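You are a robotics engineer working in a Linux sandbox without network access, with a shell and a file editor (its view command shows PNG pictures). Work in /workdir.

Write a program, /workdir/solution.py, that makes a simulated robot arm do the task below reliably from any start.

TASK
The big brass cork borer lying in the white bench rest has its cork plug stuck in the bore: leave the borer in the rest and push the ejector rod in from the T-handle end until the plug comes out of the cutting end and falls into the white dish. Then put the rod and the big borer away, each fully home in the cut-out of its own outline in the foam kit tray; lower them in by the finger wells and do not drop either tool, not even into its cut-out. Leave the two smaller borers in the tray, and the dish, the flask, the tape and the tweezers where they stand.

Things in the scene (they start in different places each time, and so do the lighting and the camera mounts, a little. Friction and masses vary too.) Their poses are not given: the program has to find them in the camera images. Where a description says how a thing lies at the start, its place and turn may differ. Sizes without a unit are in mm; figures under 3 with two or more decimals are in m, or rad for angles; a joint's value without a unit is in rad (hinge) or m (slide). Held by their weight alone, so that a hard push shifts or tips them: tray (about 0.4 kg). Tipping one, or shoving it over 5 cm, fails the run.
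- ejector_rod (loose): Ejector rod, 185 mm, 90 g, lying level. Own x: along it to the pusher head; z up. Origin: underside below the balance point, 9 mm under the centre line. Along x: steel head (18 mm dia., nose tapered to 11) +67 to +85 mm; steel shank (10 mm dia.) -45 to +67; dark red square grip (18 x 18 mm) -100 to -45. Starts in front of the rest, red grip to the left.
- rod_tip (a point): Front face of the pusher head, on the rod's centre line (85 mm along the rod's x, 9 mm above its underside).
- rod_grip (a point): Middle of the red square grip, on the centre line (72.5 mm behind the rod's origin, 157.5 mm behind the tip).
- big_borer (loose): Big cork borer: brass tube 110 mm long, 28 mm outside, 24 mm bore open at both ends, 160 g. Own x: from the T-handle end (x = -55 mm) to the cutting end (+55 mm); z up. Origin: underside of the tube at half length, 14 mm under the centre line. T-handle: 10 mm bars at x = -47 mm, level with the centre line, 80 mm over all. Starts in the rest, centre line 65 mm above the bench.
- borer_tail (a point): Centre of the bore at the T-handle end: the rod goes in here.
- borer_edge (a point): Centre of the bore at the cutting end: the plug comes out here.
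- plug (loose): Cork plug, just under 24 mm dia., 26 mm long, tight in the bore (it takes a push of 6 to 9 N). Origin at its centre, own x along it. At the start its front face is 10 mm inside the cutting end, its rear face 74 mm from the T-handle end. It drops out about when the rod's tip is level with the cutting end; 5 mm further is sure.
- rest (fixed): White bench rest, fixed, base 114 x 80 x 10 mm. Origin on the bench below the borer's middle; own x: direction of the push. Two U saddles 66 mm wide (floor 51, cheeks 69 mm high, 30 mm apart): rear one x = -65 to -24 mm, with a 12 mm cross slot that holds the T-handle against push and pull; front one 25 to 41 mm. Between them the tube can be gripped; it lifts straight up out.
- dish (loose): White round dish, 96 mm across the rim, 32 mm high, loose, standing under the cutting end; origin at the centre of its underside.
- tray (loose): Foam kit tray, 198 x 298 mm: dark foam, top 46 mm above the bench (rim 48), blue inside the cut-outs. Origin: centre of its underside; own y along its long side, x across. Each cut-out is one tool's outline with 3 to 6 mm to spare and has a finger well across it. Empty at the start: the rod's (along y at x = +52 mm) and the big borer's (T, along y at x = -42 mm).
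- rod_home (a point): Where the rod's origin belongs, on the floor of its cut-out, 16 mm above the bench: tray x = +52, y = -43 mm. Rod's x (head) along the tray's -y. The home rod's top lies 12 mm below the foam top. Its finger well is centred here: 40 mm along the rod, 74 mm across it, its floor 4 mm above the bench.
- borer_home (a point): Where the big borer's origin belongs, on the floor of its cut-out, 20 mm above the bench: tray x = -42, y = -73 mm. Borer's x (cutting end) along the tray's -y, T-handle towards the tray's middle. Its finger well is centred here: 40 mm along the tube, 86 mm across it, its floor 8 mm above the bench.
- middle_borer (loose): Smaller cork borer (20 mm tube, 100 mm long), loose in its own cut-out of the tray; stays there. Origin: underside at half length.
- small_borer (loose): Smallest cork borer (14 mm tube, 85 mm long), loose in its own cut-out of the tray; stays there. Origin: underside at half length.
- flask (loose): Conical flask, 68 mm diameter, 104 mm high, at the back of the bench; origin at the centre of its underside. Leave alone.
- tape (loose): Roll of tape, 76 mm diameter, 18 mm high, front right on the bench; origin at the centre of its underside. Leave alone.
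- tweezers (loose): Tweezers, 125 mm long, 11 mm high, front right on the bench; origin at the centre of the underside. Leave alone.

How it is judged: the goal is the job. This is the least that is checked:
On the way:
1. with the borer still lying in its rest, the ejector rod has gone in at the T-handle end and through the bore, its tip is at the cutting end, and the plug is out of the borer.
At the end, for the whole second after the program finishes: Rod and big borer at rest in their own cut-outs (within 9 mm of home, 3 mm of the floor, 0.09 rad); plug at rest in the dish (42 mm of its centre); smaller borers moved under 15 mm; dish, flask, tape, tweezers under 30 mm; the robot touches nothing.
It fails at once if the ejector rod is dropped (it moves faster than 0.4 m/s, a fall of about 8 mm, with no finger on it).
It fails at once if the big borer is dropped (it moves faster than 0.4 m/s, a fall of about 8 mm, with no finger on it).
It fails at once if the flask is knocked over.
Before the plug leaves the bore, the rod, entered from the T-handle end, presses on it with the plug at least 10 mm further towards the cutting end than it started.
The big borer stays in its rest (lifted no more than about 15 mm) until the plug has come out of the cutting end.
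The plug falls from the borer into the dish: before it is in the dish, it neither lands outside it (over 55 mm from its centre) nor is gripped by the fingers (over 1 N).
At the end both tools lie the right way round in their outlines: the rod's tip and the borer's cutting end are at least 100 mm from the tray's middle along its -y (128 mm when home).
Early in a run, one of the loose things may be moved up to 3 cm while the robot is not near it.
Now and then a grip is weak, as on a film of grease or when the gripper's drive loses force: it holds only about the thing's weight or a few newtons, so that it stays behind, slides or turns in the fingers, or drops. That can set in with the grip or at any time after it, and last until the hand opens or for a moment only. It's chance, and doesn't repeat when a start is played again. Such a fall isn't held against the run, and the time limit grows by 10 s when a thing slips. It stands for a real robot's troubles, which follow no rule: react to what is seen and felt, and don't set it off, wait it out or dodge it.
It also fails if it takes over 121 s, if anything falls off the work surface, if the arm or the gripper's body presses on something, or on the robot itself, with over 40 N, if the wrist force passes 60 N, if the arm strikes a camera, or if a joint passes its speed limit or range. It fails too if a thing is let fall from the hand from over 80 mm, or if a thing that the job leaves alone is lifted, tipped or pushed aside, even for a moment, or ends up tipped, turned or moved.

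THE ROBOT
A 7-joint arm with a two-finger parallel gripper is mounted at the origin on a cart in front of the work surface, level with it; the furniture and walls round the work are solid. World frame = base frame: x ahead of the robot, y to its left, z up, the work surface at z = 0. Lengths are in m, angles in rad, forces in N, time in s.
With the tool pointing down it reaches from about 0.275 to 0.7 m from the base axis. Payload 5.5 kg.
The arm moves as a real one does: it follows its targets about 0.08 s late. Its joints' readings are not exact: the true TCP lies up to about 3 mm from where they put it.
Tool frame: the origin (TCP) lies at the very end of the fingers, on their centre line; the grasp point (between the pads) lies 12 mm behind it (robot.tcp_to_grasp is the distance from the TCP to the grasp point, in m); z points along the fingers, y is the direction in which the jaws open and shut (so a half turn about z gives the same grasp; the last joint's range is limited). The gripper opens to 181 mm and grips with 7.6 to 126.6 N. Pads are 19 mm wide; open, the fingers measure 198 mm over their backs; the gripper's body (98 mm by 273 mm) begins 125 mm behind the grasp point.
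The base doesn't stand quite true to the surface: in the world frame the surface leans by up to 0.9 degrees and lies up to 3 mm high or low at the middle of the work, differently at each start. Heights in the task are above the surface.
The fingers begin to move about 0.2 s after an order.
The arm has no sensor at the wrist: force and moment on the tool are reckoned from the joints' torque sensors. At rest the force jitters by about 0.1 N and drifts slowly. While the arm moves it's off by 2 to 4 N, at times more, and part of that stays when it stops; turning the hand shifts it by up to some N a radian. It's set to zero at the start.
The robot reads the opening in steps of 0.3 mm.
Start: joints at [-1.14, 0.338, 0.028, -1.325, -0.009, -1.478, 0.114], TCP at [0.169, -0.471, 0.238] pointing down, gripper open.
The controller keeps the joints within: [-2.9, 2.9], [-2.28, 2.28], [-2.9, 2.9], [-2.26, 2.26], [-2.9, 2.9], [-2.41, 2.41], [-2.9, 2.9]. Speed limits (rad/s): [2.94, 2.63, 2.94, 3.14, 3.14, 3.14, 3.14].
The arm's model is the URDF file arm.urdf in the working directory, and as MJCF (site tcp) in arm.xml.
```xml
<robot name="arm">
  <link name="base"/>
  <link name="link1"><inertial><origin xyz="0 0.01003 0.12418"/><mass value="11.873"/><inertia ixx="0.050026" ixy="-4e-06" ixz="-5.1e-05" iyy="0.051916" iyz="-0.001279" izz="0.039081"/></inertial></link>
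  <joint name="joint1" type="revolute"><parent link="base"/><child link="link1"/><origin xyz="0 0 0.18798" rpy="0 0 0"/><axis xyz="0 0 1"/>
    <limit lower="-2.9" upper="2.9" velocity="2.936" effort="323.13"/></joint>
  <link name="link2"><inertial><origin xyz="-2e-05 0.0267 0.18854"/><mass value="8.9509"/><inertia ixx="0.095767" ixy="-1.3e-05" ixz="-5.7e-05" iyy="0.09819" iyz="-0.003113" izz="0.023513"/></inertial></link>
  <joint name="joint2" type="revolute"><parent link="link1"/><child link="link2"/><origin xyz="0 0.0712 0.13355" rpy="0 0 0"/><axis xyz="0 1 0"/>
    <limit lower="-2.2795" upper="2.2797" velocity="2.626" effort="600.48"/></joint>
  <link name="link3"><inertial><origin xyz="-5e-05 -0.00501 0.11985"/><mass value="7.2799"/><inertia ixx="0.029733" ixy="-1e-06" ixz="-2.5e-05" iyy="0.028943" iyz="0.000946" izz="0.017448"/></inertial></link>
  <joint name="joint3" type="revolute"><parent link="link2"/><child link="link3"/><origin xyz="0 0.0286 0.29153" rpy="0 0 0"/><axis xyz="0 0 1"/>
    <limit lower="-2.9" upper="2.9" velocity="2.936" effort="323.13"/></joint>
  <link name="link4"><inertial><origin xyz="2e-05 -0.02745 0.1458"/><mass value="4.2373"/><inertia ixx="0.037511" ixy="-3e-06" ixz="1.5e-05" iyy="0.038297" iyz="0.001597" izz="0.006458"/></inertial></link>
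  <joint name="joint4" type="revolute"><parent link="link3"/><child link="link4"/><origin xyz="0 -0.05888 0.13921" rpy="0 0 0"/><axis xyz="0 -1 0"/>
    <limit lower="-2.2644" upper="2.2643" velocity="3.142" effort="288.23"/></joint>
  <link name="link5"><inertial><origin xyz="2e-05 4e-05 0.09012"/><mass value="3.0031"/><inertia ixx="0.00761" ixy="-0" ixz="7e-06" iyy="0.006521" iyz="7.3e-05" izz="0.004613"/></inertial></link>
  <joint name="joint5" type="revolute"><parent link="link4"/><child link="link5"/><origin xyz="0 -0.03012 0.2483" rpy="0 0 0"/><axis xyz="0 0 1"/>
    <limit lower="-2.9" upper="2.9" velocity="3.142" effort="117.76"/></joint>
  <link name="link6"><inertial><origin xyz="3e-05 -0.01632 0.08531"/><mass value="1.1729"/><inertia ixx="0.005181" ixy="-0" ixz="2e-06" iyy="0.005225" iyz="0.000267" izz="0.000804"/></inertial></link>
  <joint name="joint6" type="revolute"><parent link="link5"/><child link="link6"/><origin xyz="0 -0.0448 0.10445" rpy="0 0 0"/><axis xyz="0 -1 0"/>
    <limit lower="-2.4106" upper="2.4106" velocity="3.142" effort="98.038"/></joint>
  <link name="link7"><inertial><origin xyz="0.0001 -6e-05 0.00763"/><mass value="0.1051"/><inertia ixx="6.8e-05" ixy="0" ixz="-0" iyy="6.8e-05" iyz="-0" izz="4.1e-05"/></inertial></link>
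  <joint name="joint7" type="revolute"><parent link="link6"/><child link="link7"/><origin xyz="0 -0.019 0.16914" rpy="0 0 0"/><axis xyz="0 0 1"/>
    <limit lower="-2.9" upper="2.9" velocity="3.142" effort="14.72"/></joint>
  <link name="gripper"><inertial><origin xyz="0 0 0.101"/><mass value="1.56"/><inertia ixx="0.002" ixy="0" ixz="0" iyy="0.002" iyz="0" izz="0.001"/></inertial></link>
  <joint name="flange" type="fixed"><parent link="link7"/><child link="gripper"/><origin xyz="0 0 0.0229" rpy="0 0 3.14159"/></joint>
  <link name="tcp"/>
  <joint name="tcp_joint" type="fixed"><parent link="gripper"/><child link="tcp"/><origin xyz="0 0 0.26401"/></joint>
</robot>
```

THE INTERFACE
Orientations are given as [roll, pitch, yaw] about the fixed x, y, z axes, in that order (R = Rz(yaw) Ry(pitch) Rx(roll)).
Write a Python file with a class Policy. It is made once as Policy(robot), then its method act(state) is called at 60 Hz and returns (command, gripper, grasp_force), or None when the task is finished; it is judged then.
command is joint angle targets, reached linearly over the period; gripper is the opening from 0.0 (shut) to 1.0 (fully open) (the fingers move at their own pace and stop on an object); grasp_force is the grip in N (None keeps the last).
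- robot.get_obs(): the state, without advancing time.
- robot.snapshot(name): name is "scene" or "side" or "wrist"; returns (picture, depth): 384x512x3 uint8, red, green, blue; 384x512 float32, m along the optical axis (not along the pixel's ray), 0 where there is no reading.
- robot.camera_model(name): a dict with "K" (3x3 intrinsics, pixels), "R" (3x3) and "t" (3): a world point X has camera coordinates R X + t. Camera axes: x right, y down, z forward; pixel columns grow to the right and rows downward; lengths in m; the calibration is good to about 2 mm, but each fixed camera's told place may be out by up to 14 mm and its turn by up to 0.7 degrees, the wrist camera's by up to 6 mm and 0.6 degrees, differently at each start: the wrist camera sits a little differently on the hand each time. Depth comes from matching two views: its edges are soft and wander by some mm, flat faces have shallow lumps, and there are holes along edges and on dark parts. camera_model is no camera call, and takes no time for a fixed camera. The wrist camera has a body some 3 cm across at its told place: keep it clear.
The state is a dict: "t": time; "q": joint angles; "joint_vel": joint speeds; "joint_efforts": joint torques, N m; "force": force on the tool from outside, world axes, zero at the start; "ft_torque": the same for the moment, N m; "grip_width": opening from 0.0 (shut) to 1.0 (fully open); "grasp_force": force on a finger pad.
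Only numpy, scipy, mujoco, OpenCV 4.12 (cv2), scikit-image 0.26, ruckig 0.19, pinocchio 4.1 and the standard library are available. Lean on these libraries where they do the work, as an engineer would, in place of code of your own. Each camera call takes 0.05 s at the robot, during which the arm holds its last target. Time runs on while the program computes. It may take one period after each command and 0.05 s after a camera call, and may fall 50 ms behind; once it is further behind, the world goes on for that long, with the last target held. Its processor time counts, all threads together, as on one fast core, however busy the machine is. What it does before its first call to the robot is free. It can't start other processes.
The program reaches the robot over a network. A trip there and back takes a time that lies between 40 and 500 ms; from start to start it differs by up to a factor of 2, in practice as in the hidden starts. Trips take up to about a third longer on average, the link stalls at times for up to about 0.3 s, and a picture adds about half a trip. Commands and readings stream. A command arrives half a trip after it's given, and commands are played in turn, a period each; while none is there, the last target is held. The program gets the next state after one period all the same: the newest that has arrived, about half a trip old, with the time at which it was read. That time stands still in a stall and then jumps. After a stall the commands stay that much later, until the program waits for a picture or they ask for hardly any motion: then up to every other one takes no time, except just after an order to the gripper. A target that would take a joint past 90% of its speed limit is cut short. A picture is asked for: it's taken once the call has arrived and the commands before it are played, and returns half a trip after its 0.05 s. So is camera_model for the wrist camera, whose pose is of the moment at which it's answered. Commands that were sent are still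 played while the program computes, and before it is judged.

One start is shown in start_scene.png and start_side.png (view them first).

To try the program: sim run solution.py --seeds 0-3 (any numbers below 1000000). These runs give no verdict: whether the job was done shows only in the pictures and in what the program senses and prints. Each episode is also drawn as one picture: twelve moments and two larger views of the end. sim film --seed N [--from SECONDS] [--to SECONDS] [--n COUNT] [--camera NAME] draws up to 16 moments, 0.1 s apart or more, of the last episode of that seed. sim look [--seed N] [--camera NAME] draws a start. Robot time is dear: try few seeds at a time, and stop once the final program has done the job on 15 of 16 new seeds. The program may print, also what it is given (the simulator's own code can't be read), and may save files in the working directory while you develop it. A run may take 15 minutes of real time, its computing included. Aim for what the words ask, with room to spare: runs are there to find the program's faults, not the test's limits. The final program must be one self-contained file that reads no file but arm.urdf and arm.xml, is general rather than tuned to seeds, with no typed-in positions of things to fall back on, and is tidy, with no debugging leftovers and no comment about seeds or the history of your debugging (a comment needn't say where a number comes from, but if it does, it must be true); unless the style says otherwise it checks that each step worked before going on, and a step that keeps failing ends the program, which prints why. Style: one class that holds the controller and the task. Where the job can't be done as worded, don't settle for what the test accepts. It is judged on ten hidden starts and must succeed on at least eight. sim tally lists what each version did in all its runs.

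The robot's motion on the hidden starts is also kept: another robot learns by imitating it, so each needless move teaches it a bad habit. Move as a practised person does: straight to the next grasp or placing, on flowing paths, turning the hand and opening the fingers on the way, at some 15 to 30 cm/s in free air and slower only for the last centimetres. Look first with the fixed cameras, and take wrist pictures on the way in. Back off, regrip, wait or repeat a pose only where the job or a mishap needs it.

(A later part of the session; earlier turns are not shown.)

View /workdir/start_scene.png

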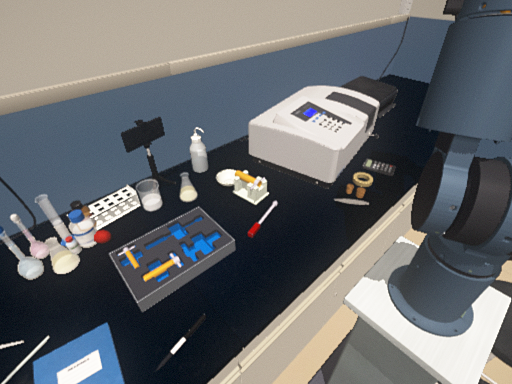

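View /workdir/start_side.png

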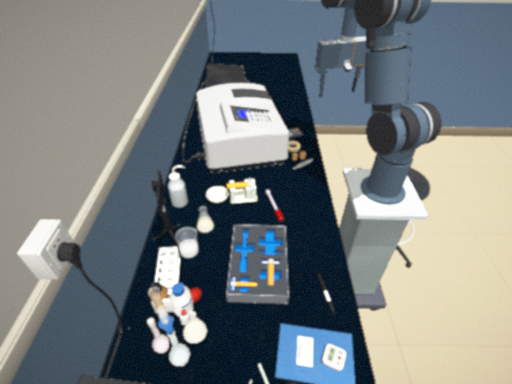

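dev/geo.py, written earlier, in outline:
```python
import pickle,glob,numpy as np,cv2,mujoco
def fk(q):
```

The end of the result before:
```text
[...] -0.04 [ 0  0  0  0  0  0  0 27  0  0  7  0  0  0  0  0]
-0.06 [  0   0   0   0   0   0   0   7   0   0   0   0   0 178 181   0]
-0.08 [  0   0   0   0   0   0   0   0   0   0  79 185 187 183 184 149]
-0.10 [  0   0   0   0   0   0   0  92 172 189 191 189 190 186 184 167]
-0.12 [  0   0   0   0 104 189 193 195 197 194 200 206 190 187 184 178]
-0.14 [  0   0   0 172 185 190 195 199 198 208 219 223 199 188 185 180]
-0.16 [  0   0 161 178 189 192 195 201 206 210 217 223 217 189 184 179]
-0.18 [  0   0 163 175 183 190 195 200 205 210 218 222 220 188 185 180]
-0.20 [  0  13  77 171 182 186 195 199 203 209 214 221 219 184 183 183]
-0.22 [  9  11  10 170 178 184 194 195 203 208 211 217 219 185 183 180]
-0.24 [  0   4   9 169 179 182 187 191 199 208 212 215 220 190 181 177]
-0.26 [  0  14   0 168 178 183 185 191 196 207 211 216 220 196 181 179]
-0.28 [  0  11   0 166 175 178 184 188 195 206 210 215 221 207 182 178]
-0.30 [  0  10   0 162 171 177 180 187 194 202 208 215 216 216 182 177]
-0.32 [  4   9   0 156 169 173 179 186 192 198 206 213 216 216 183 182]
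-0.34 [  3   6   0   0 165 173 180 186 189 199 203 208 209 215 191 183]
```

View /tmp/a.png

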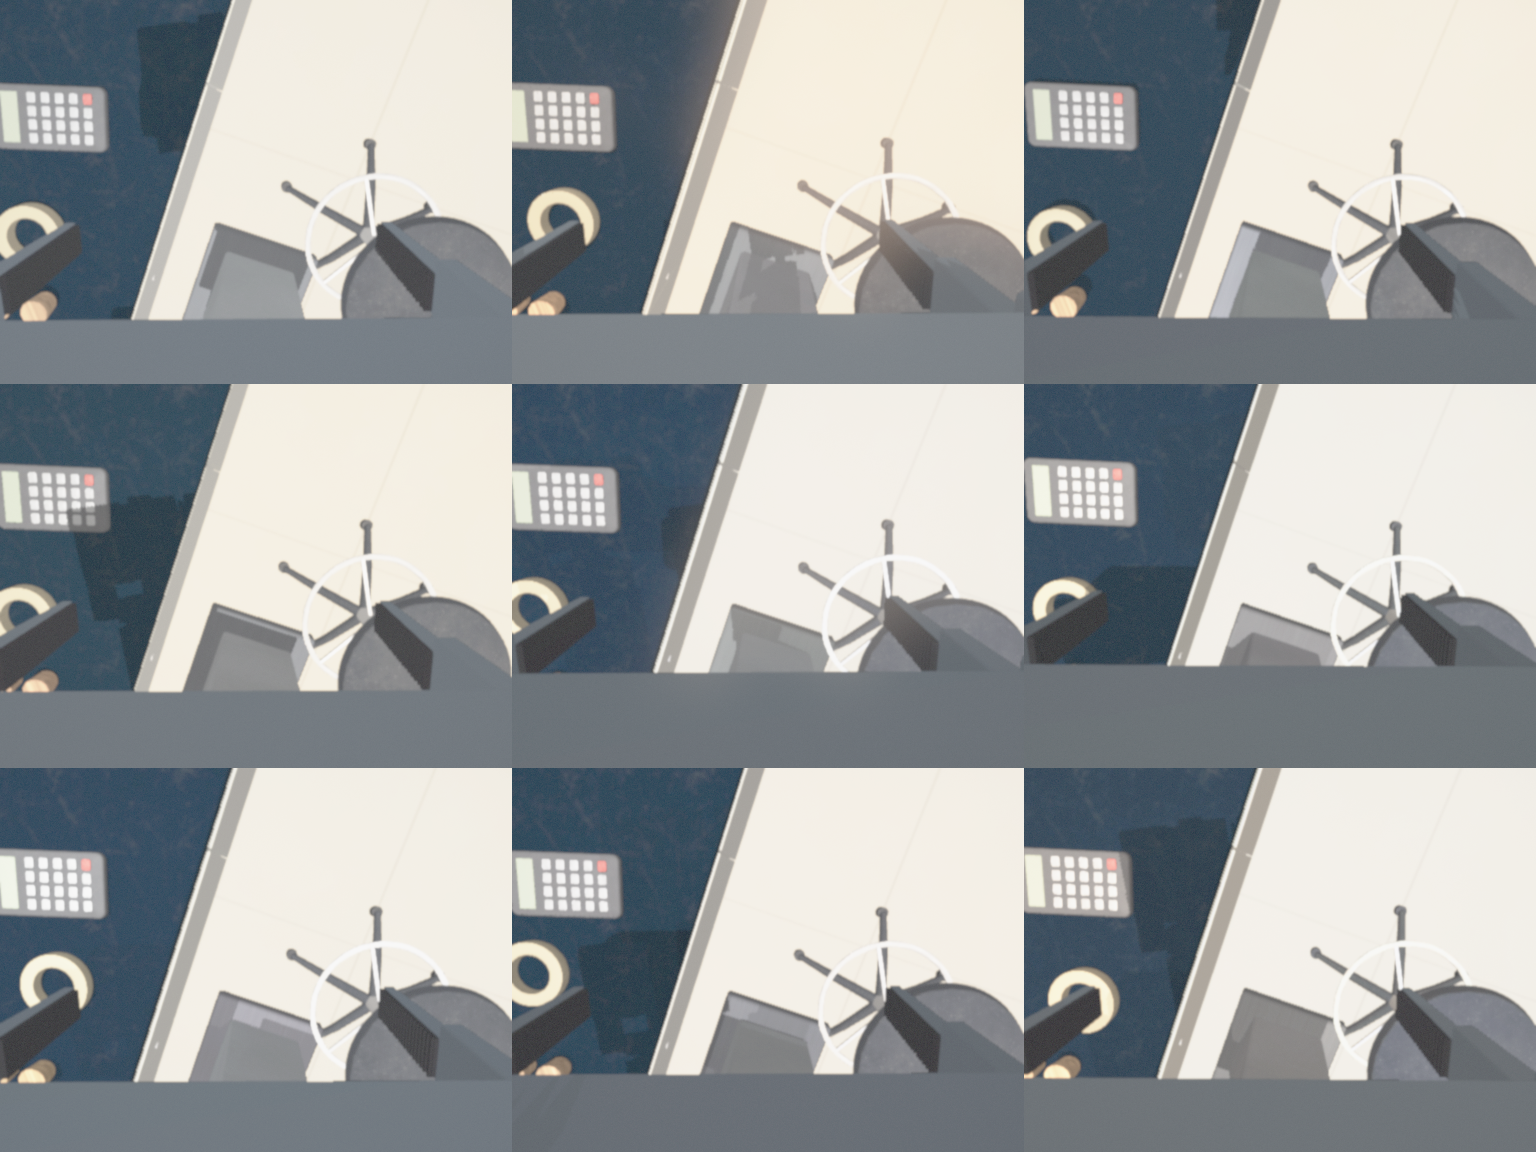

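```bash
cd /workdir; for s in $(seq 10 33); do sim look --seed $s --camera scene; done | tail -1; python -c "
import cv2,numpy as np
ims=[cv2.imread('pics/look_%d.png'%i) for i in range(18,42)]
ims=[cv2.resize(a[120:320,90:400],None,fx=1.5,fy=1.5) for a in ims]
cv2.imwrite('/tmp/a.png',np.vstack([np.hstack(ims[i:i+4]) for i in range(0,24,4)]))
"
```

View /tmp/a.png

```text
picture: /workdir/pics/look_41.png
```

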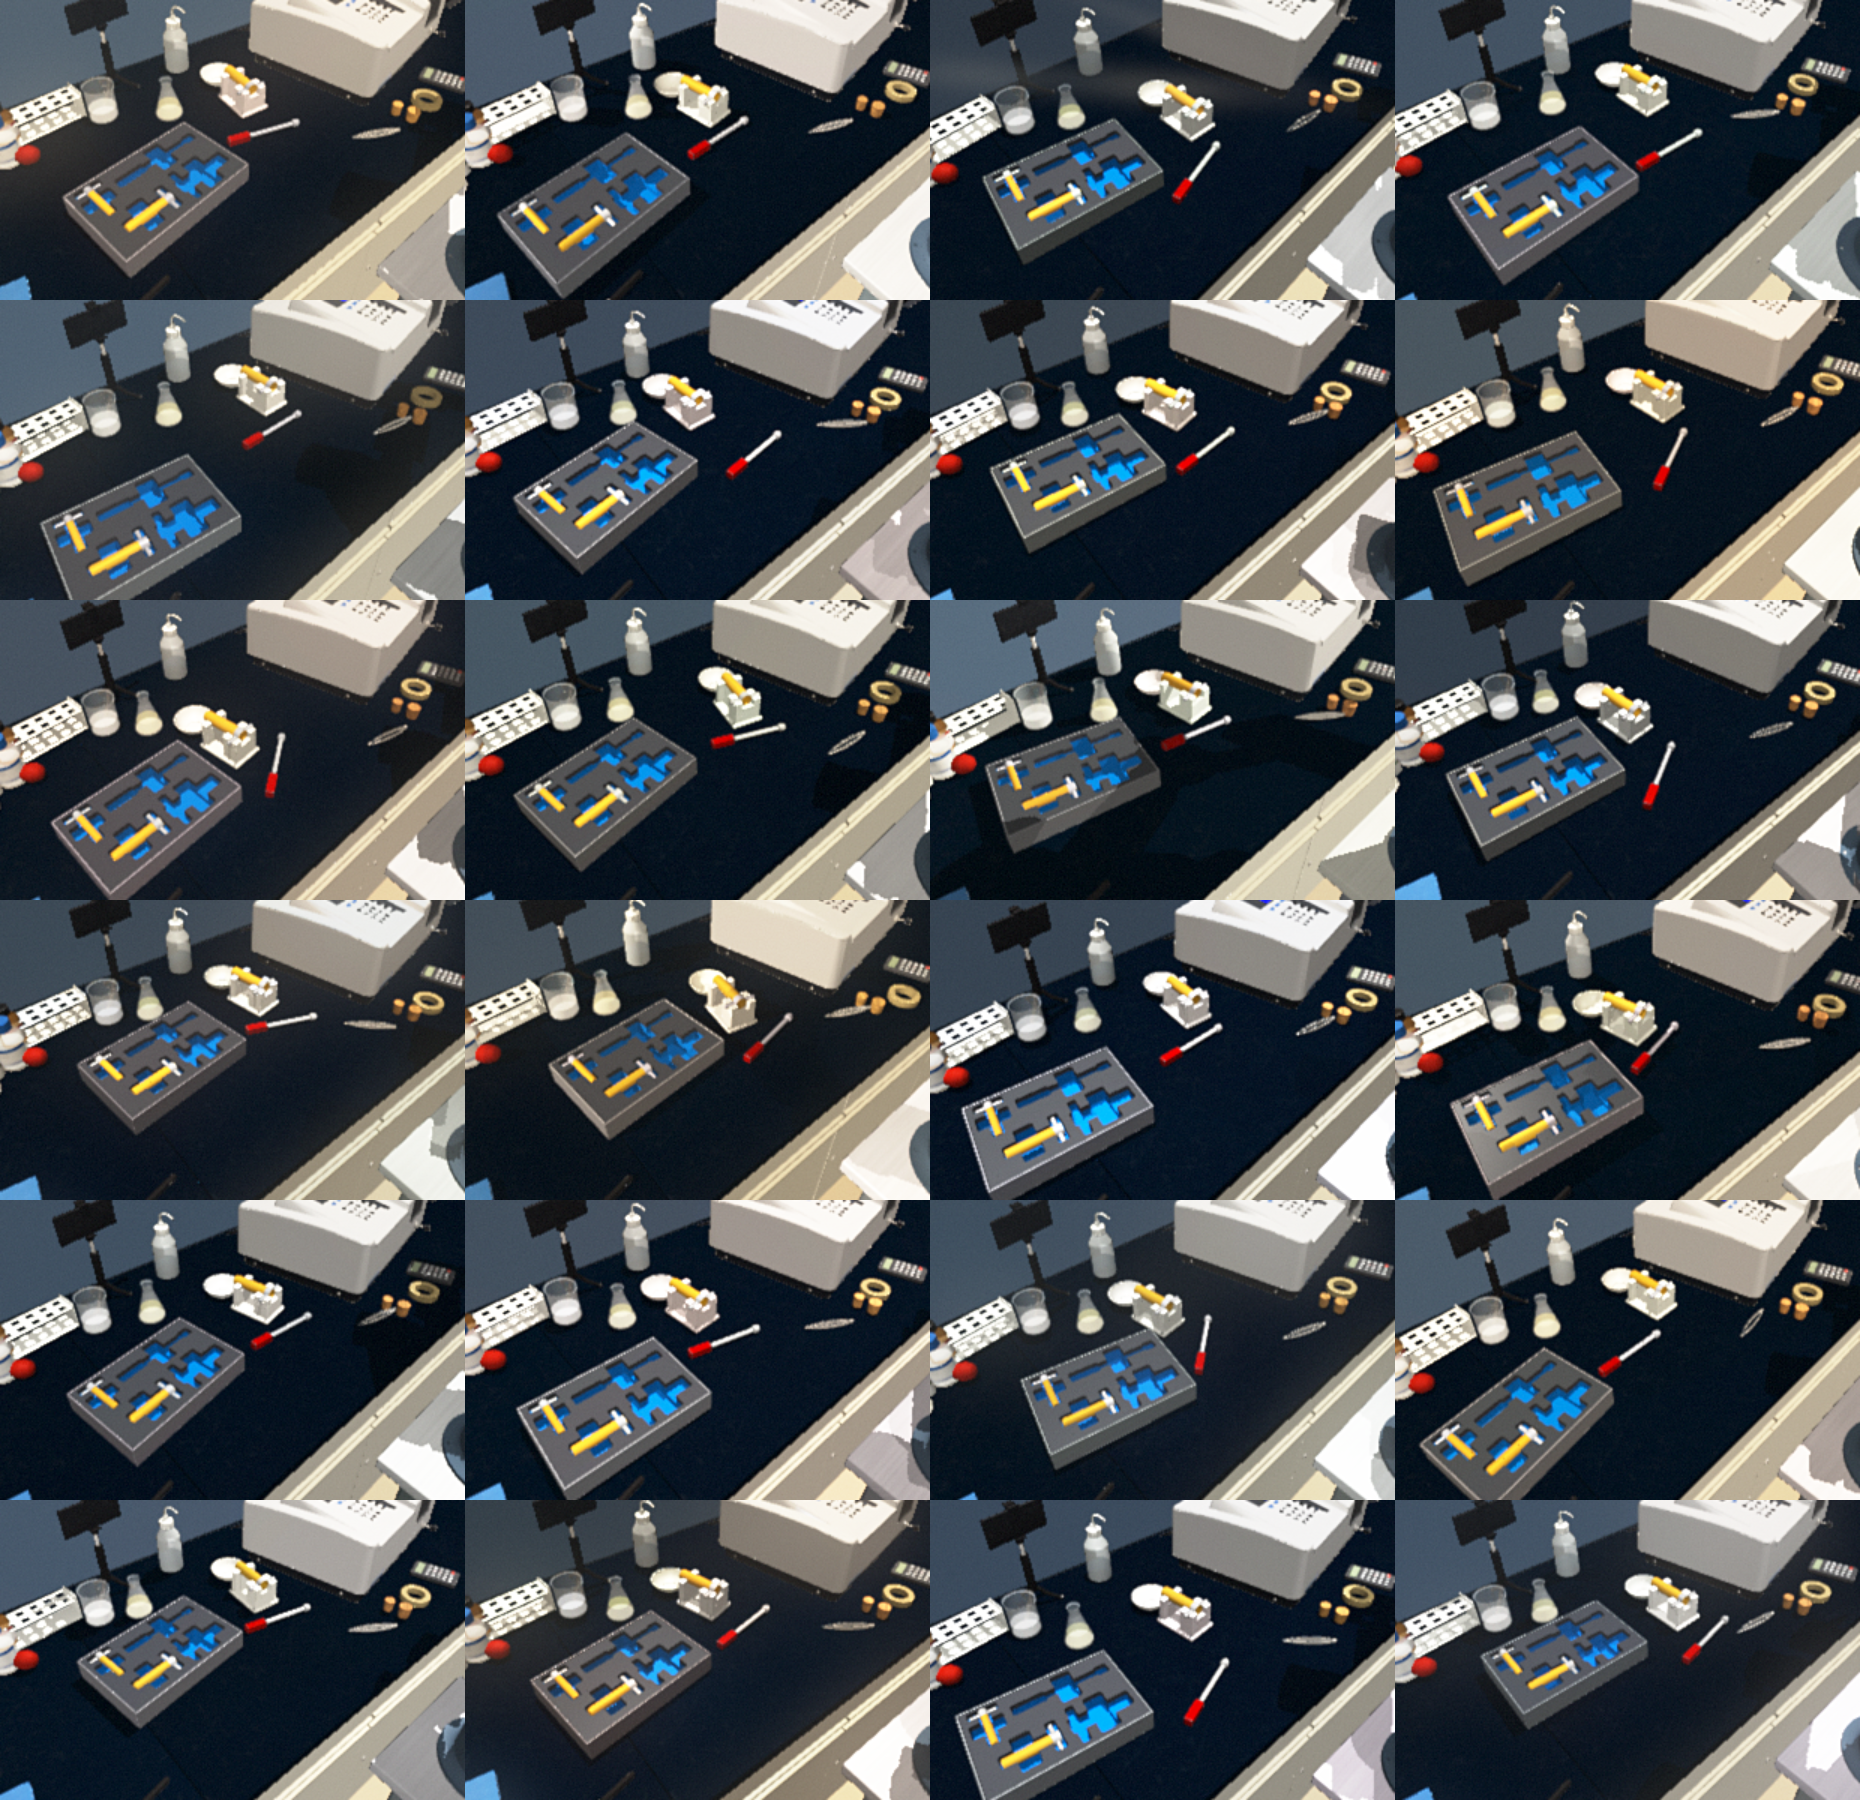

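```bash
cd /workdir; cat > dev/survey.py <<'E'
import numpy as np, pickle, time, mujoco
from scipy.spatial.transform import Rotation as Rot
DOWN=np.diag([1.,-1,-1])
class Policy:
    def __init__(s, robot):
        s.r=robot; s.m=mujoco.MjModel.from_xml_path('arm.xml'); s.d=mujoco.MjData(s.m)
        s.st=robot.get_obs(); s.q=s.st['q'].copy(); s.g=1.0
        p,R=s.fk(s.q); s.pose=np.r_[p,Rot.from_matrix(R@DOWN).as_euler('xyz')]
        s.gen=s.run(); s.log=[]; s.views=[]
    def fk(s,q):
        s.d.qpos[:]=q; mujoco.mj_kinematics(s.m,s.d); return s.d.site_xpos[0].copy(),s.d.site_xmat[0].reshape(3,3).copy()
    def ik(s,pose,q):
        Rt=Rot.from_euler('xyz',pose[3:]).as_matrix()@DOWN; J=np.zeros((6,7))
        for i in range(3):
            p,R=s.fk(q); mujoco.mj_comPos(s.m,s.d); mujoco.mj_jacSite(s.m,s.d,J[:3],J[3:],0)
            e=np.r_[pose[:3]-p,Rot.from_matrix(Rt@R.T).as_rotvec(),-0.02*q[2]]
            A=np.vstack([J,np.eye(7)[2]]); q=q+np.linalg.solve(A.T@A+1e-5*np.eye(7),A.T@e)
        return q
    def move(s,*ways):
        pts=[s.pose[None]];a=s.pose
        for w in ways:
            w=np.array(w,float);T=max(np.linalg.norm(w[:3]-a[:3])/.25,np.abs(w[3:]-a[3:]).max()/1.1);n=int(T*60)+1
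            pts.append(np.linspace(a,w,n+1)[1:]);a=w
        P=np.vstack(pts);k=np.hanning(27);k/=k.sum();P=np.pad(P,((26,26),(0,0)),'edge')
        for p in np.stack([np.convolve(c,k,'valid') for c in P.T],1):
            s.pose=p;s.q=s.ik(p,s.q);yield
    def snap(s,n='wrist'):
        pic=s.r.snapshot(n);o=s.r.get_obs();c=s.r.camera_model(n)
        s.views.append(dict(name=n,pic=pic,obs=o,cam=c,q=s.q.copy(),obs2=s.r.get_obs()))
    def run(s):
        for n in('scene','side','wrist'):s.snap(n)
        s.g=.28
        h=np.pi/2
        yield from s.move([.30,-.2,.24,0,0,-1.3],[.52,.12,.15,0,0,-h]);s.snap()
        for w in([.52,.16,.09+.03,0,0,-h],[.56,.08,.15,0,0,-h/2],[.59,.06,.13,0,0,0],[.60,.03,.16,0,0,h/2],[.57,.08,.15,.3,0,0],[.55,.08,.16,0,-.3,0]):
            yield from s.move(w);s.snap()
        s.g=.1
        for w in([.53,.36,.12,0,0,-h],[.46,.36,.09,0,0,-h]):
            yield from s.move(w);s.snap()
        pickle.dump((s.views,s.log),open('dev/s_%d.pkl'%int(time.time()*10%1e6),'wb'))
    def act(s,st):
        s.st=st;s.log.append((st,s.q.copy()))
        try: next(s.gen)
        except StopIteration: return None
        return s.q,s.g,None
E
sim run dev/survey.py --seeds 4-6; ls dev
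cat > /tmp/v.py <<'E'
import sys;sys.path.insert(0,'dev')
from geo import *
V,L=pickle.load(open(sorted(glob.glob('dev/s_*.pkl'))[int(sys.argv[1])],'rb'))
ims=[v['pic'][0][...,::-1] for v in V[3:]]
cv2.imwrite('/tmp/a.png',np.vstack([np.hstack(ims[i:i+3]) for i in (0,3,6)]))
ims=[]
for v in V[3:]:
    P=cloud(v['pic'][1],v['cam']);a=cv2.applyColorMap(np.clip(P[...,2]/.1*230+25,0,255).astype(np.uint8),cv2.COLORMAP_TURBO);a[v['pic'][1]==0]=0;ims.append(a)
    print(v['obs']['t'],(fk(v['obs']['q'])[0]-fk(v['q'])[0])*1e3,(fk(v['obs2']['q'])[0]-fk(v['q'])[0])*1e3,v['obs']['force'],v['obs']['ft_torque'],v['obs']['grip_width'])
cv2.imwrite('/tmp/b.png',np.vstack([np.hstack(ims[i:i+3]) for i in (0,3,6)]))
E
python /tmp/v.py 0
```

View /tmp/a.png

View /tmp/b.png

```text
seed 4: ran (21.0 s)
  peaks (forces smoothed over 0.04 s; joint_speed as a share of its limit): {'wrist_N': 3.56, 'joint_speed': 0.56}
seed 5: ran (22.08 s)
  peaks (forces smoothed over 0.04 s; joint_speed as a share of its limit): {'wrist_N': 6.79, 'joint_speed': 0.56}
seed 6: ran (21.5 s)
  peaks (forces smoothed over 0.04 s; joint_speed as a share of its limit): {'wrist_N': 3.54, 'joint_speed': 0.58}
seed 4 drawn, picture: /workdir/pics/film_5_4.png
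seed 5 drawn, picture: /workdir/pics/film_5_5.png
seed 6 drawn, picture: /workdir/pics/film_5_6.png
3 run
geo.py
p_176043.pkl
p_176046.pkl
probe.py
s_181732.pkl
s_181742.pkl
s_181747.pkl
survey.py
5.2083 [-0.2084 -1.0788 -0.1073] [ 0.3515 -0.8809  0.4887] [ 0.7488  2.2602 -0.2265] [ 0.3216 -0.1    -0.107 ] 0.27928002654280026
6.525 [-0.6951  1.2559 -1.9032] [-0.5204  0.1606 -0.7294] [ 0.0494 -0.2861  1.7006] [0.0519 0.0731 0.0041] 0.27928002654280026
8.3833 [-0.3877 -0.7289  0.6175] [-0.0731 -0.6532 -0.1242] [ 3.1808  1.5461 -0.4391] [ 0.2564 -0.4452 -0.1177] 0.27928002654280026
10.2083 [-1.4929  1.5097 -0.7873] [-0.6349  0.3348 -0.7908] [4.89   0.3832 0.5964] [ 0.0663 -0.6868  0.14  ] 0.27928002654280026
12.0333 [1.5913 0.0926 1.4954] [ 0.7336 -0.0225  1.0061] [ 9.2679  1.5875 -0.3375] [ 0.2903 -1.375   0.5098] 0.27928002654280026
13.8833 [ 0.8191  0.4344 -0.2709] [-0.1031  0.4025 -0.9155] [ 6.4175 -1.0085 -1.215 ] [-0.6705 -1.0712 -0.023 ] 0.27928002654280026
15.275 [-1.8684  1.2767  0.3792] [-2.0877 -0.8811 -2.4023] [ 5.6073 -0.9838 -0.3055] [-0.1244 -0.3781  0.1805] 0.27928002654280026
17.8833 [ 2.3366 -1.9621 -1.179 ] [ 0.2184 -0.4407 -1.3053] [1.3099 1.4526 0.5322] [ 0.2556 -0.1631 -0.1132] 0.09963503649635037
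19.3417 [1.3218 2.8132 3.8323] [-0.2257  1.3429  0.8842] [1.1448 2.3859 0.3421] [ 0.3545 -0.1588 -0.123 ] 0.09963503649635037
```

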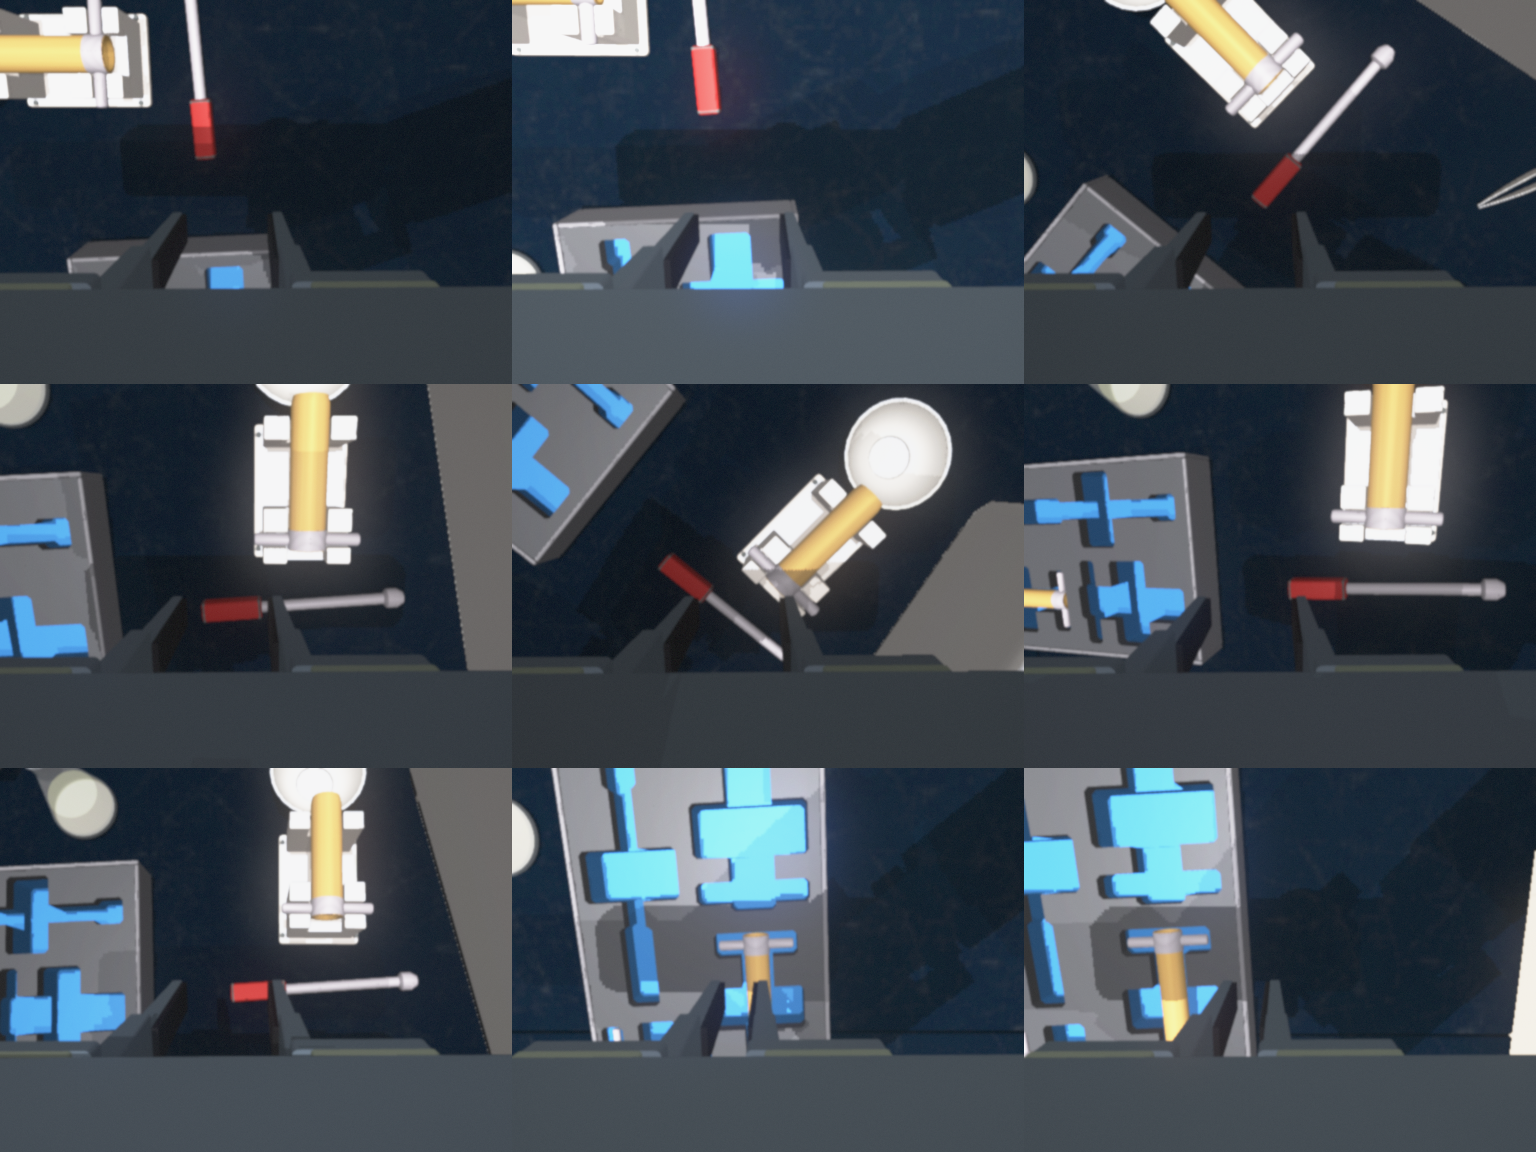

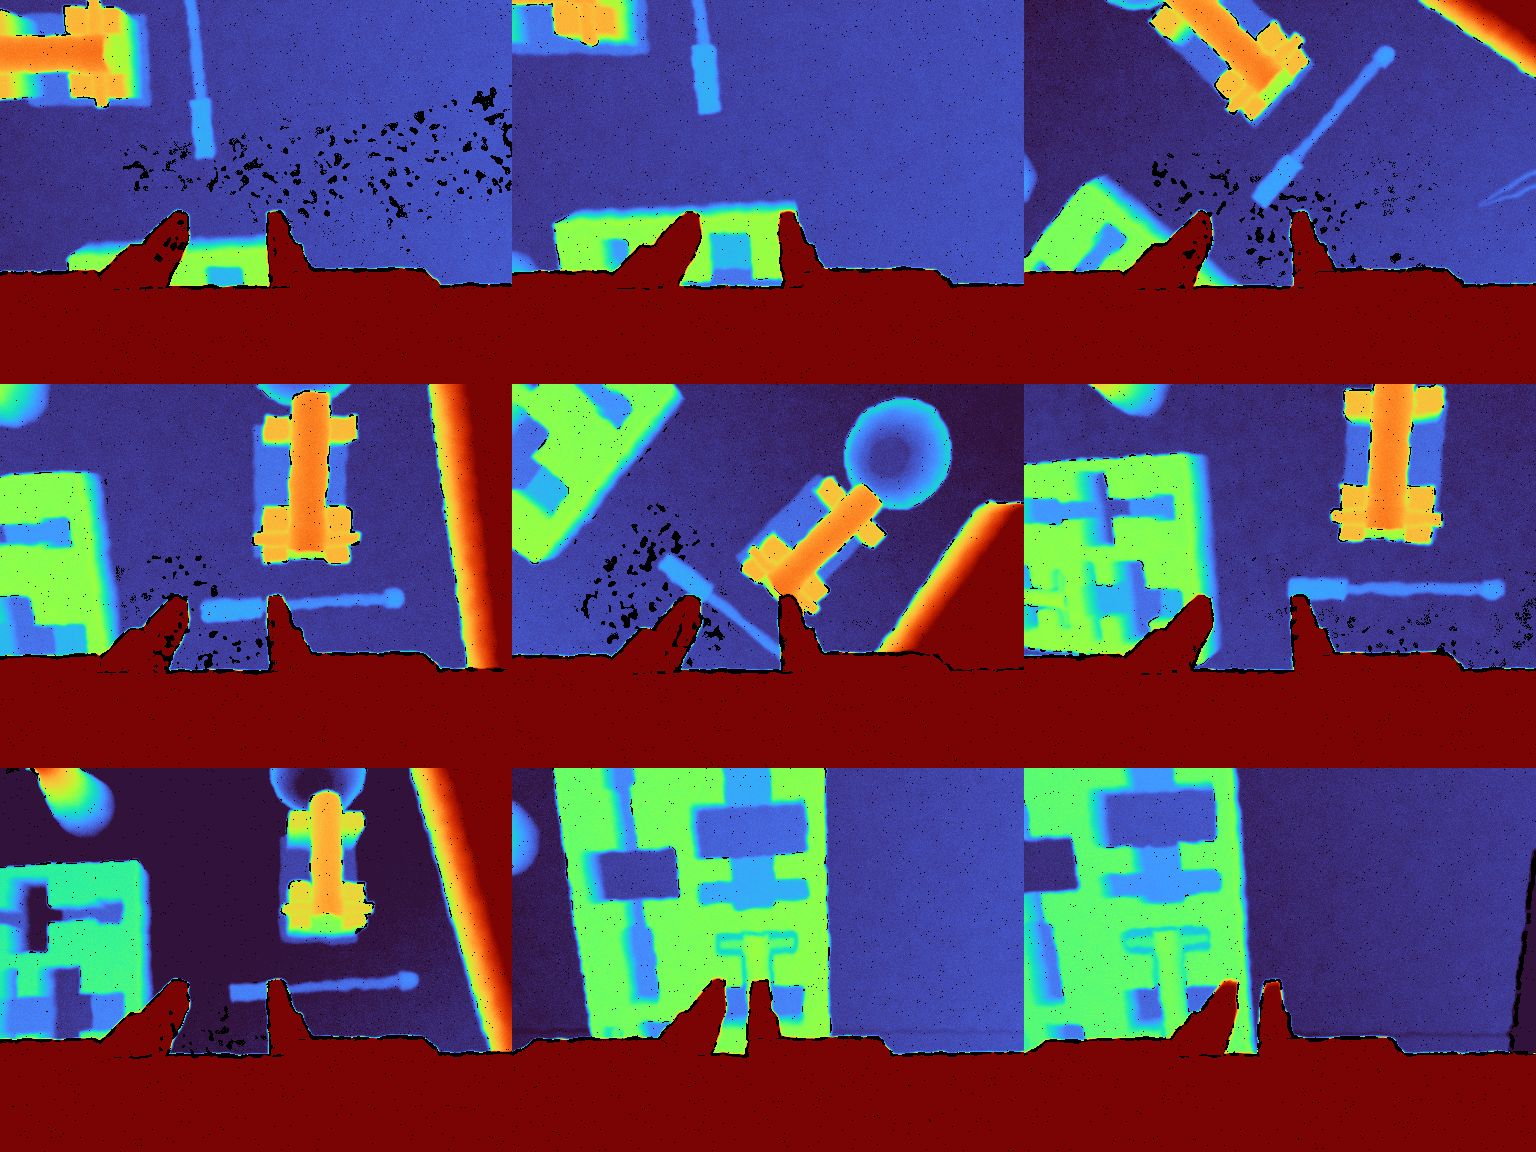

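```bash
cd /workdir; cat > /tmp/v2.py <<'E'
import sys;sys.path.insert(0,'dev')
from geo import *
np.set_printoptions(precision=2,linewidth=200)
m0=None
for f in sorted(glob.glob('dev/s_*.pkl')):
  V,L=pickle.load(open(f,'rb'))
  p,R=fk(V[2]['obs']['q']);c=V[2]['cam'];C0=R.T@(-c['R'].T@c['t']-p)
  print(f)
  for v in V[2:]:
    c=v['cam'];C=-c['R'].T@c['t'];o=[]
    for q in(v['obs']['q'],v['obs2']['q'],v['q']):
        p,R=fk(q);o.append((p+R@C0-C)*1e3)
    print('%.3f %.3f'%(v['obs']['t'],v['obs2']['t']),*o,v['obs']['joint_vel']*1e3,(v['obs2']['q']-v['q'])*1e3)
V,L=pickle.load(open(sorted(glob.glob('dev/s_*.pkl'))[0],'rb'))
for st,q in L:
    if 17.6<st['t']<19.4 : print('%.3f'%st['t'],fk(q)[0]*1e3,fk(st['q'])[0]*1e3,st['force'])
E
python /tmp/v2.py
```

```text
dev/s_181732.pkl
1.100 1.358 [ 0.  0. -0.] [-0.   -0.    0.01] [ 0. -0.  0.] [ 1.28 -0.51  0.65  0.16 -0.56  0.44 -0.56] [-0.01 -0.   -0.    0.   -0.    0.    0.01]
5.208 5.458 [-0.34 -0.13 -0.56] [-0.  0. -0.] [ 0.07  0.84 -0.47] [ 0.52  1.87  0.18  0.09 -0.17 -6.94  2.88] [-0.81 -0.99 -0.92 -0.3  -0.03  0.47 -0.07]
6.525 6.792 [ 0.39  1.23 -1.08] [-0.  0.  0.] [ 0.12 -0.41  0.62] [ 1.13 -0.79  0.88  1.59  0.21  1.77  0.52] [ 1.63  1.52 -0.9   0.06 -0.04 -0.25  0.09]
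8.383 8.633 [-0.84 -0.22  0.79] [-0. -0. -0.] [0.21 0.76 0.13] [-0.14 21.39 -1.66 23.   -0.71 -9.12 -8.32] [-1.39 -0.58  0.31 -1.26 -0.03  0.86  0.41]
10.208 10.450 [-0.43  1.41 -0.11] [-0.   -0.01  0.  ] [ 0.11 -0.46  0.96] [-13.53   0.07  -1.18   0.18  -0.62   9.01  -1.26] [ 0.46  1.29  0.32 -0.01 -0.03 -0.82 -0.02]
12.033 12.275 [0.28 0.03 0.67] [ 0. -0.  0.] [-0.12  0.16 -1.2 ] [  1.57  -1.13  -0.27  -0.03   0.12 -12.77  -1.69] [-0.5  -1.64  0.33  0.15 -0.03  0.81 -0.03]
13.883 14.117 [0.71 0.08 0.74] [-0.   -0.01 -0.  ] [-0.38 -0.45  1.07] [  0.58  -0.7    0.05 -18.43   2.1    8.81   4.14] [ 0.37  2.32  0.29  1.18  0.   -0.68 -0.29]
15.275 15.508 [-0.87  1.2   2.72] [ 0. -0. -0.] [0.86 0.8  2.41] [-19.61  75.21   0.21   0.87 -20.09   0.58   7.07] [-1.37  1.55  0.24 -3.16  1.27 -0.06 -0.03]
17.883 18.150 [ 1.22 -1.29  0.1 ] [-0.09  0.1  -0.01] [-0.48  0.22  1.18] [ 12.91   1.36  -1.29   0.38  13.92 -14.12   1.79] [-0.52  1.99  0.35 -0.13 -0.81  0.76  0.02]
19.342 19.583 [0.6  0.58 2.58] [-0.  0.  0.] [ 0.31 -1.04 -0.78] [ -1.11   4.45   1.38 -15.63   1.09   9.38  -0.09] [ 1.69 -0.89  0.33  1.18 -0.13 -0.59  0.01]
dev/s_181742.pkl
1.233 1.550 [0. 0. 0.] [ 0. -0.  0.] [ 0.  0. -0.] [-0.9   1.27 -0.11  1.14 -0.36  0.29  0.57] [ 0.    0.01 -0.    0.01 -0.01  0.    0.01]
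5.333 5.642 [-0.43 -0.13 -0.69] [-0. -0.  0.] [ 0.37 -0.8  -0.89] [ 1.29 -0.93 -6.4  10.82 15.57 -5.51  1.93] [ 1.99 -2.17 -0.29 -0.58  0.12  0.27 -0.09]
6.758 7.058 [ 0.5   0.66 -1.34] [-0. -0. -0.] [ 0.17 -0.82  0.46] [-0.44  0.41 -0.41 -0.03 -0.1   3.35  0.2 ] [ 1.84  1.01 -0.29  0.01  0.11 -0.22  0.09]
8.708 9.017 [-0.89 -0.25  0.83] [ 0. -0. -0.] [0.19 1.06 0.07] [ -0.79  20.2   -0.82  22.9   -0.27 -12.4   -7.79] [-1.49 -0.39 -0.28 -0.92  0.1   0.67  0.3 ]
10.667 10.967 [-0.45  1.58 -0.12] [-0.   -0.01 -0.  ] [ 0.08 -0.02  0.9 ] [-14.78   0.04   1.26   0.53  -0.66  11.17  -1.25] [ 0.22  1.34 -0.27  0.02  0.11 -0.58 -0.02]
12.592 12.892 [0.35 0.04 0.4 ] [ 0.01 -0.   -0.06] [-0.02  0.48 -1.46] [  0.75   0.08   1.35   0.75  -0.66 -13.03  -0.3 ] [-0.56 -1.94 -0.26  0.1   0.11  0.62 -0.03]
14.508 14.817 [0.91 0.02 0.83] [ 0.  0. -0.] [-0.28 -0.32  0.82] [ -0.44   0.05  -0.32 -16.51   3.13  12.51   7.04] [ 0.7   1.9  -0.29  1.02 -0.13 -0.59 -0.26]
16.108 16.392 [-0.73  0.7   2.23] [ 0.   -0.    0.01] [0.83 1.11 2.38] [-15.16  70.16  -0.41  -0.51 -16.41   2.09   4.66] [-1.31  1.67 -0.35 -3.08  0.94 -0.04 -0.02]
18.775 19.067 [ 1.02 -0.81  0.11] [-0.02  0.01 -0.  ] [-0.29 -0.15  1.23] [  2.49   1.28   1.08   0.62  13.11 -15.51   0.84] [-0.34  2.    0.77 -0.05 -0.74  0.69  0.03]
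20.367 20.650 [0.45 0.42 2.39] [ 0.   -0.01  0.  ] [ 0.47 -1.15 -0.25] [ -1.05  14.53  -0.28 -17.73  -0.31   3.77  -0.35] [ 1.68 -0.25  0.75  0.69 -0.11 -0.35  0.01]
dev/s_181747.pkl
1.300 1.567 [0. 0. 0.] [ 0.  0. -0.] [ 0. -0.  0.] [-0.78  0.22 -0.73  1.89  0.44 -2.92 -0.69] [ 0.    0.01 -0.01 -0.    0.01 -0.01  0.01]
5.242 5.525 [-0.47  0.06 -0.8 ] [0.01 0.   0.01] [ 0.33 -0.46 -0.44] [-0.97 -0.78 -9.88  7.71 14.97 -6.21  4.04] [ 1.45 -1.35 -0.34 -0.81 -0.09  0.32 -0.15]
6.592 6.875 [ 0.55  0.4  -1.27] [ 0.01 -0.04  0.05] [ 0.17 -0.95  0.51] [-0.09  0.34 -0.87 -0.06 -0.7   3.56  0.38] [ 2.13  1.09 -0.32  0.06 -0.09 -0.26  0.09]
8.450 8.742 [-0.94 -0.24  0.92] [0. 0. 0.] [0.28 1.07 0.15] [ -1.12  19.71  -1.58  24.09  -1.06 -12.78  -9.59] [-1.63 -0.49 -0.31 -1.07  0.69  0.74  0.29]
10.383 10.650 [-0.45  1.58 -0.12] [ 0.01 -0.02  0.01] [ 0.17 -0.21  0.85] [-13.09   0.11   0.46  -0.02   1.04  10.64  -2.49] [ 0.36  1.16 -0.31  0.02  0.69 -0.72 -0.03]
12.225 12.525 [0.27 0.03 1.39] [-0.    0.01 -0.  ] [-0.14  0.35 -0.63] [ -0.87  -0.5    0.49  -0.64   0.57 -13.55  -4.5 ] [-0.53 -0.75 -0.3   0.17  0.7   0.68 -0.04]
14.158 14.425 [ 0.74 -0.17  0.46] [0.   0.   0.01] [-0.26 -0.07  0.78] [  0.85   0.15   0.83 -20.12   8.65   9.19   3.6 ] [ 0.48  1.81 -0.34  0.97 -0.53 -0.56 -0.24]
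15.592 15.850 [-0.85  1.    2.68] [0.   0.01 0.01] [0.89 1.1  2.38] [-20.61  75.41  -0.08  -0.62 -19.89   2.95   6.36] [-1.25  1.55 -0.39 -3.18  1.14 -0.04 -0.02]
18.292 18.558 [ 0.85 -0.89 -0.17] [-0.01  0.02  0.  ] [-0.22  0.03  0.28] [  5.11   0.1   -1.23   4.99  10.6  -17.81   3.25] [-0.46  0.25  0.7  -0.26 -0.7   0.69  0.  ]
19.775 20.050 [0.65 0.6  0.97] [ 0. -0.  0.] [ 0.4  -1.17 -0.3 ] [  0.04  -1.36  -0.37 -16.45   0.13   7.22   0.53] [ 1.68 -0.15  0.68  1.   -0.11 -0.48  0.01]
18.167 [530. 360. 120.] [530.15 359.6  118.69] [2.18 0.84 0.38]
18.183 [530. 360. 120.] [530.1  359.64 118.69] [1.79 0.38 0.62]
18.200 [530. 360. 120.] [530.05 359.67 118.69] [2.12 0.41 0.31]
18.208 [529.98 360.   119.99] [530.02 359.69 118.68] [1.87 0.43 0.5 ]
18.225 [529.92 360.   119.97] [529.98 359.72 118.68] [2.11 0.53 0.47]
18.242 [529.8  360.   119.92] [529.93 359.74 118.68] [2.1  0.53 0.43]
18.250 [529.59 360.   119.83] [529.91 359.76 118.68] [1.96 0.45 0.31]
18.267 [529.26 360.   119.68] [529.88 359.77 118.68] [2.07 0.24 0.26]
18.283 [528.77 360.   119.47] [529.85 359.79 118.67] [ 2.25  0.51 -0.05]
18.317 [528.08 360.   119.18] [529.8  359.81 118.67] [2.23 0.34 0.08]
18.333 [527.18 360.   118.79] [529.77 359.84 118.67] [ 2.47  0.32 -0.15]
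18.342 [526.02 360.   118.3 ] [529.75 359.84 118.66] [2.48 0.2  0.31]
18.350 [524.6  360.   117.69] [529.75 359.84 118.66] [ 2.57  0.16 -0.03]
18.367 [522.9  360.   116.96] [529.73 359.85 118.66] [2.45 0.12 0.08]
18.383 [520.92 360.   116.11] [529.71 359.85 118.66] [2.56 0.28 0.17]
18.400 [518.66 360.   115.14] [529.7  359.86 118.66] [2.39 0.22 0.19]
18.417 [516.13 360.   114.05] [529.69 359.87 118.66] [2.42 0.2  0.14]
18.433 [513.35 360.   112.86] [529.67 359.87 118.66] [ 2.4   0.21 -0.02]
18.458 [510.35 360.   111.58] [529.65 359.88 118.68] [ 2.21  0.23 -0.16]
18.475 [507.16 360.   110.21] [529.66 359.89 118.74] [ 2.31  0.75 -0.04]
18.492 [503.8  360.   108.77] [529.67 359.91 118.81] [ 2.15  0.2  -0.08]
18.508 [500.33 360.   107.29] [529.69 359.93 118.89] [ 2.44 -0.05 -0.1 ]
18.525 [496.79 360.   105.77] [529.7  359.96 118.99] [ 2.14 -0.23 -0.37]
18.550 [493.21 360.   104.23] [529.74 360.   119.17] [ 1.97 -0.19 -0.21]
18.567 [489.67 360.   102.71] [529.76 360.06 119.33] [ 1.73 -0.1  -0.38]
18.583 [486.2  360.   101.23] [529.77 360.15 119.51] [ 2.07 -0.09 -0.55]
18.600 [482.84 360.    99.79] [529.78 360.28 119.77] [ 1.85 -0.21 -1.26]
18.617 [479.65 360.    98.42] [529.76 360.47 120.11] [ 1.75 -0.12 -1.35]
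18.633 [476.65 360.    97.14] [529.66 360.67 120.47] [1.78 0.48 0.39]
18.650 [473.87 360.    95.95] [529.45 360.9  120.67] [1.72 0.02 0.9 ]
18.667 [471.34 360.    94.86] [529.16 361.22 120.66] [1.92 0.49 1.24]
18.683 [469.08 360.    93.89] [528.66 361.54 120.37] [2.18 0.83 1.07]
18.700 [467.1  360.    93.04] [527.82 361.79 119.84] [2.42 1.54 0.91]
18.717 [465.4  360.    92.31] [526.57 361.94 119.06] [3.05 2.82 0.58]
18.733 [463.98 360.    91.7 ] [524.93 361.95 118.09] [3.22 2.5  1.89]
18.750 [462.82 360.    91.21] [522.9  361.9  116.96] [2.87 2.18 2.55]
18.767 [461.92 360.    90.82] [520.51 361.79 115.7 ] [3.23 2.64 2.09]
18.783 [461.23 360.    90.53] [517.82 361.64 114.34] [3.2  2.61 0.57]
18.800 [460.74 360.    90.32] [514.86 361.48 112.93] [3.52 2.43 0.58]
18.817 [460.41 360.    90.17] [511.67 361.35 111.47] [3.16 3.29 0.52]
18.833 [460.2  360.    90.08] [508.29 361.2  110.01] [2.49 2.29 1.79]
18.850 [460.08 360.    90.03] [504.74 361.09 108.56] [ 2.59  1.3  -1.09]
18.867 [460.02 360.    90.01] [501.09 361.01 107.15] [2.64 1.92 1.53]
18.883 [460. 360.  90.] [497.37 360.93 105.79] [1.77 1.02 0.81]
18.900 [460. 360.  90.] [493.64 360.89 104.48] [1.79 0.81 0.48]
18.917 [460. 360.  90.] [489.94 360.86 103.25] [ 0.35  2.03 -0.22]
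```

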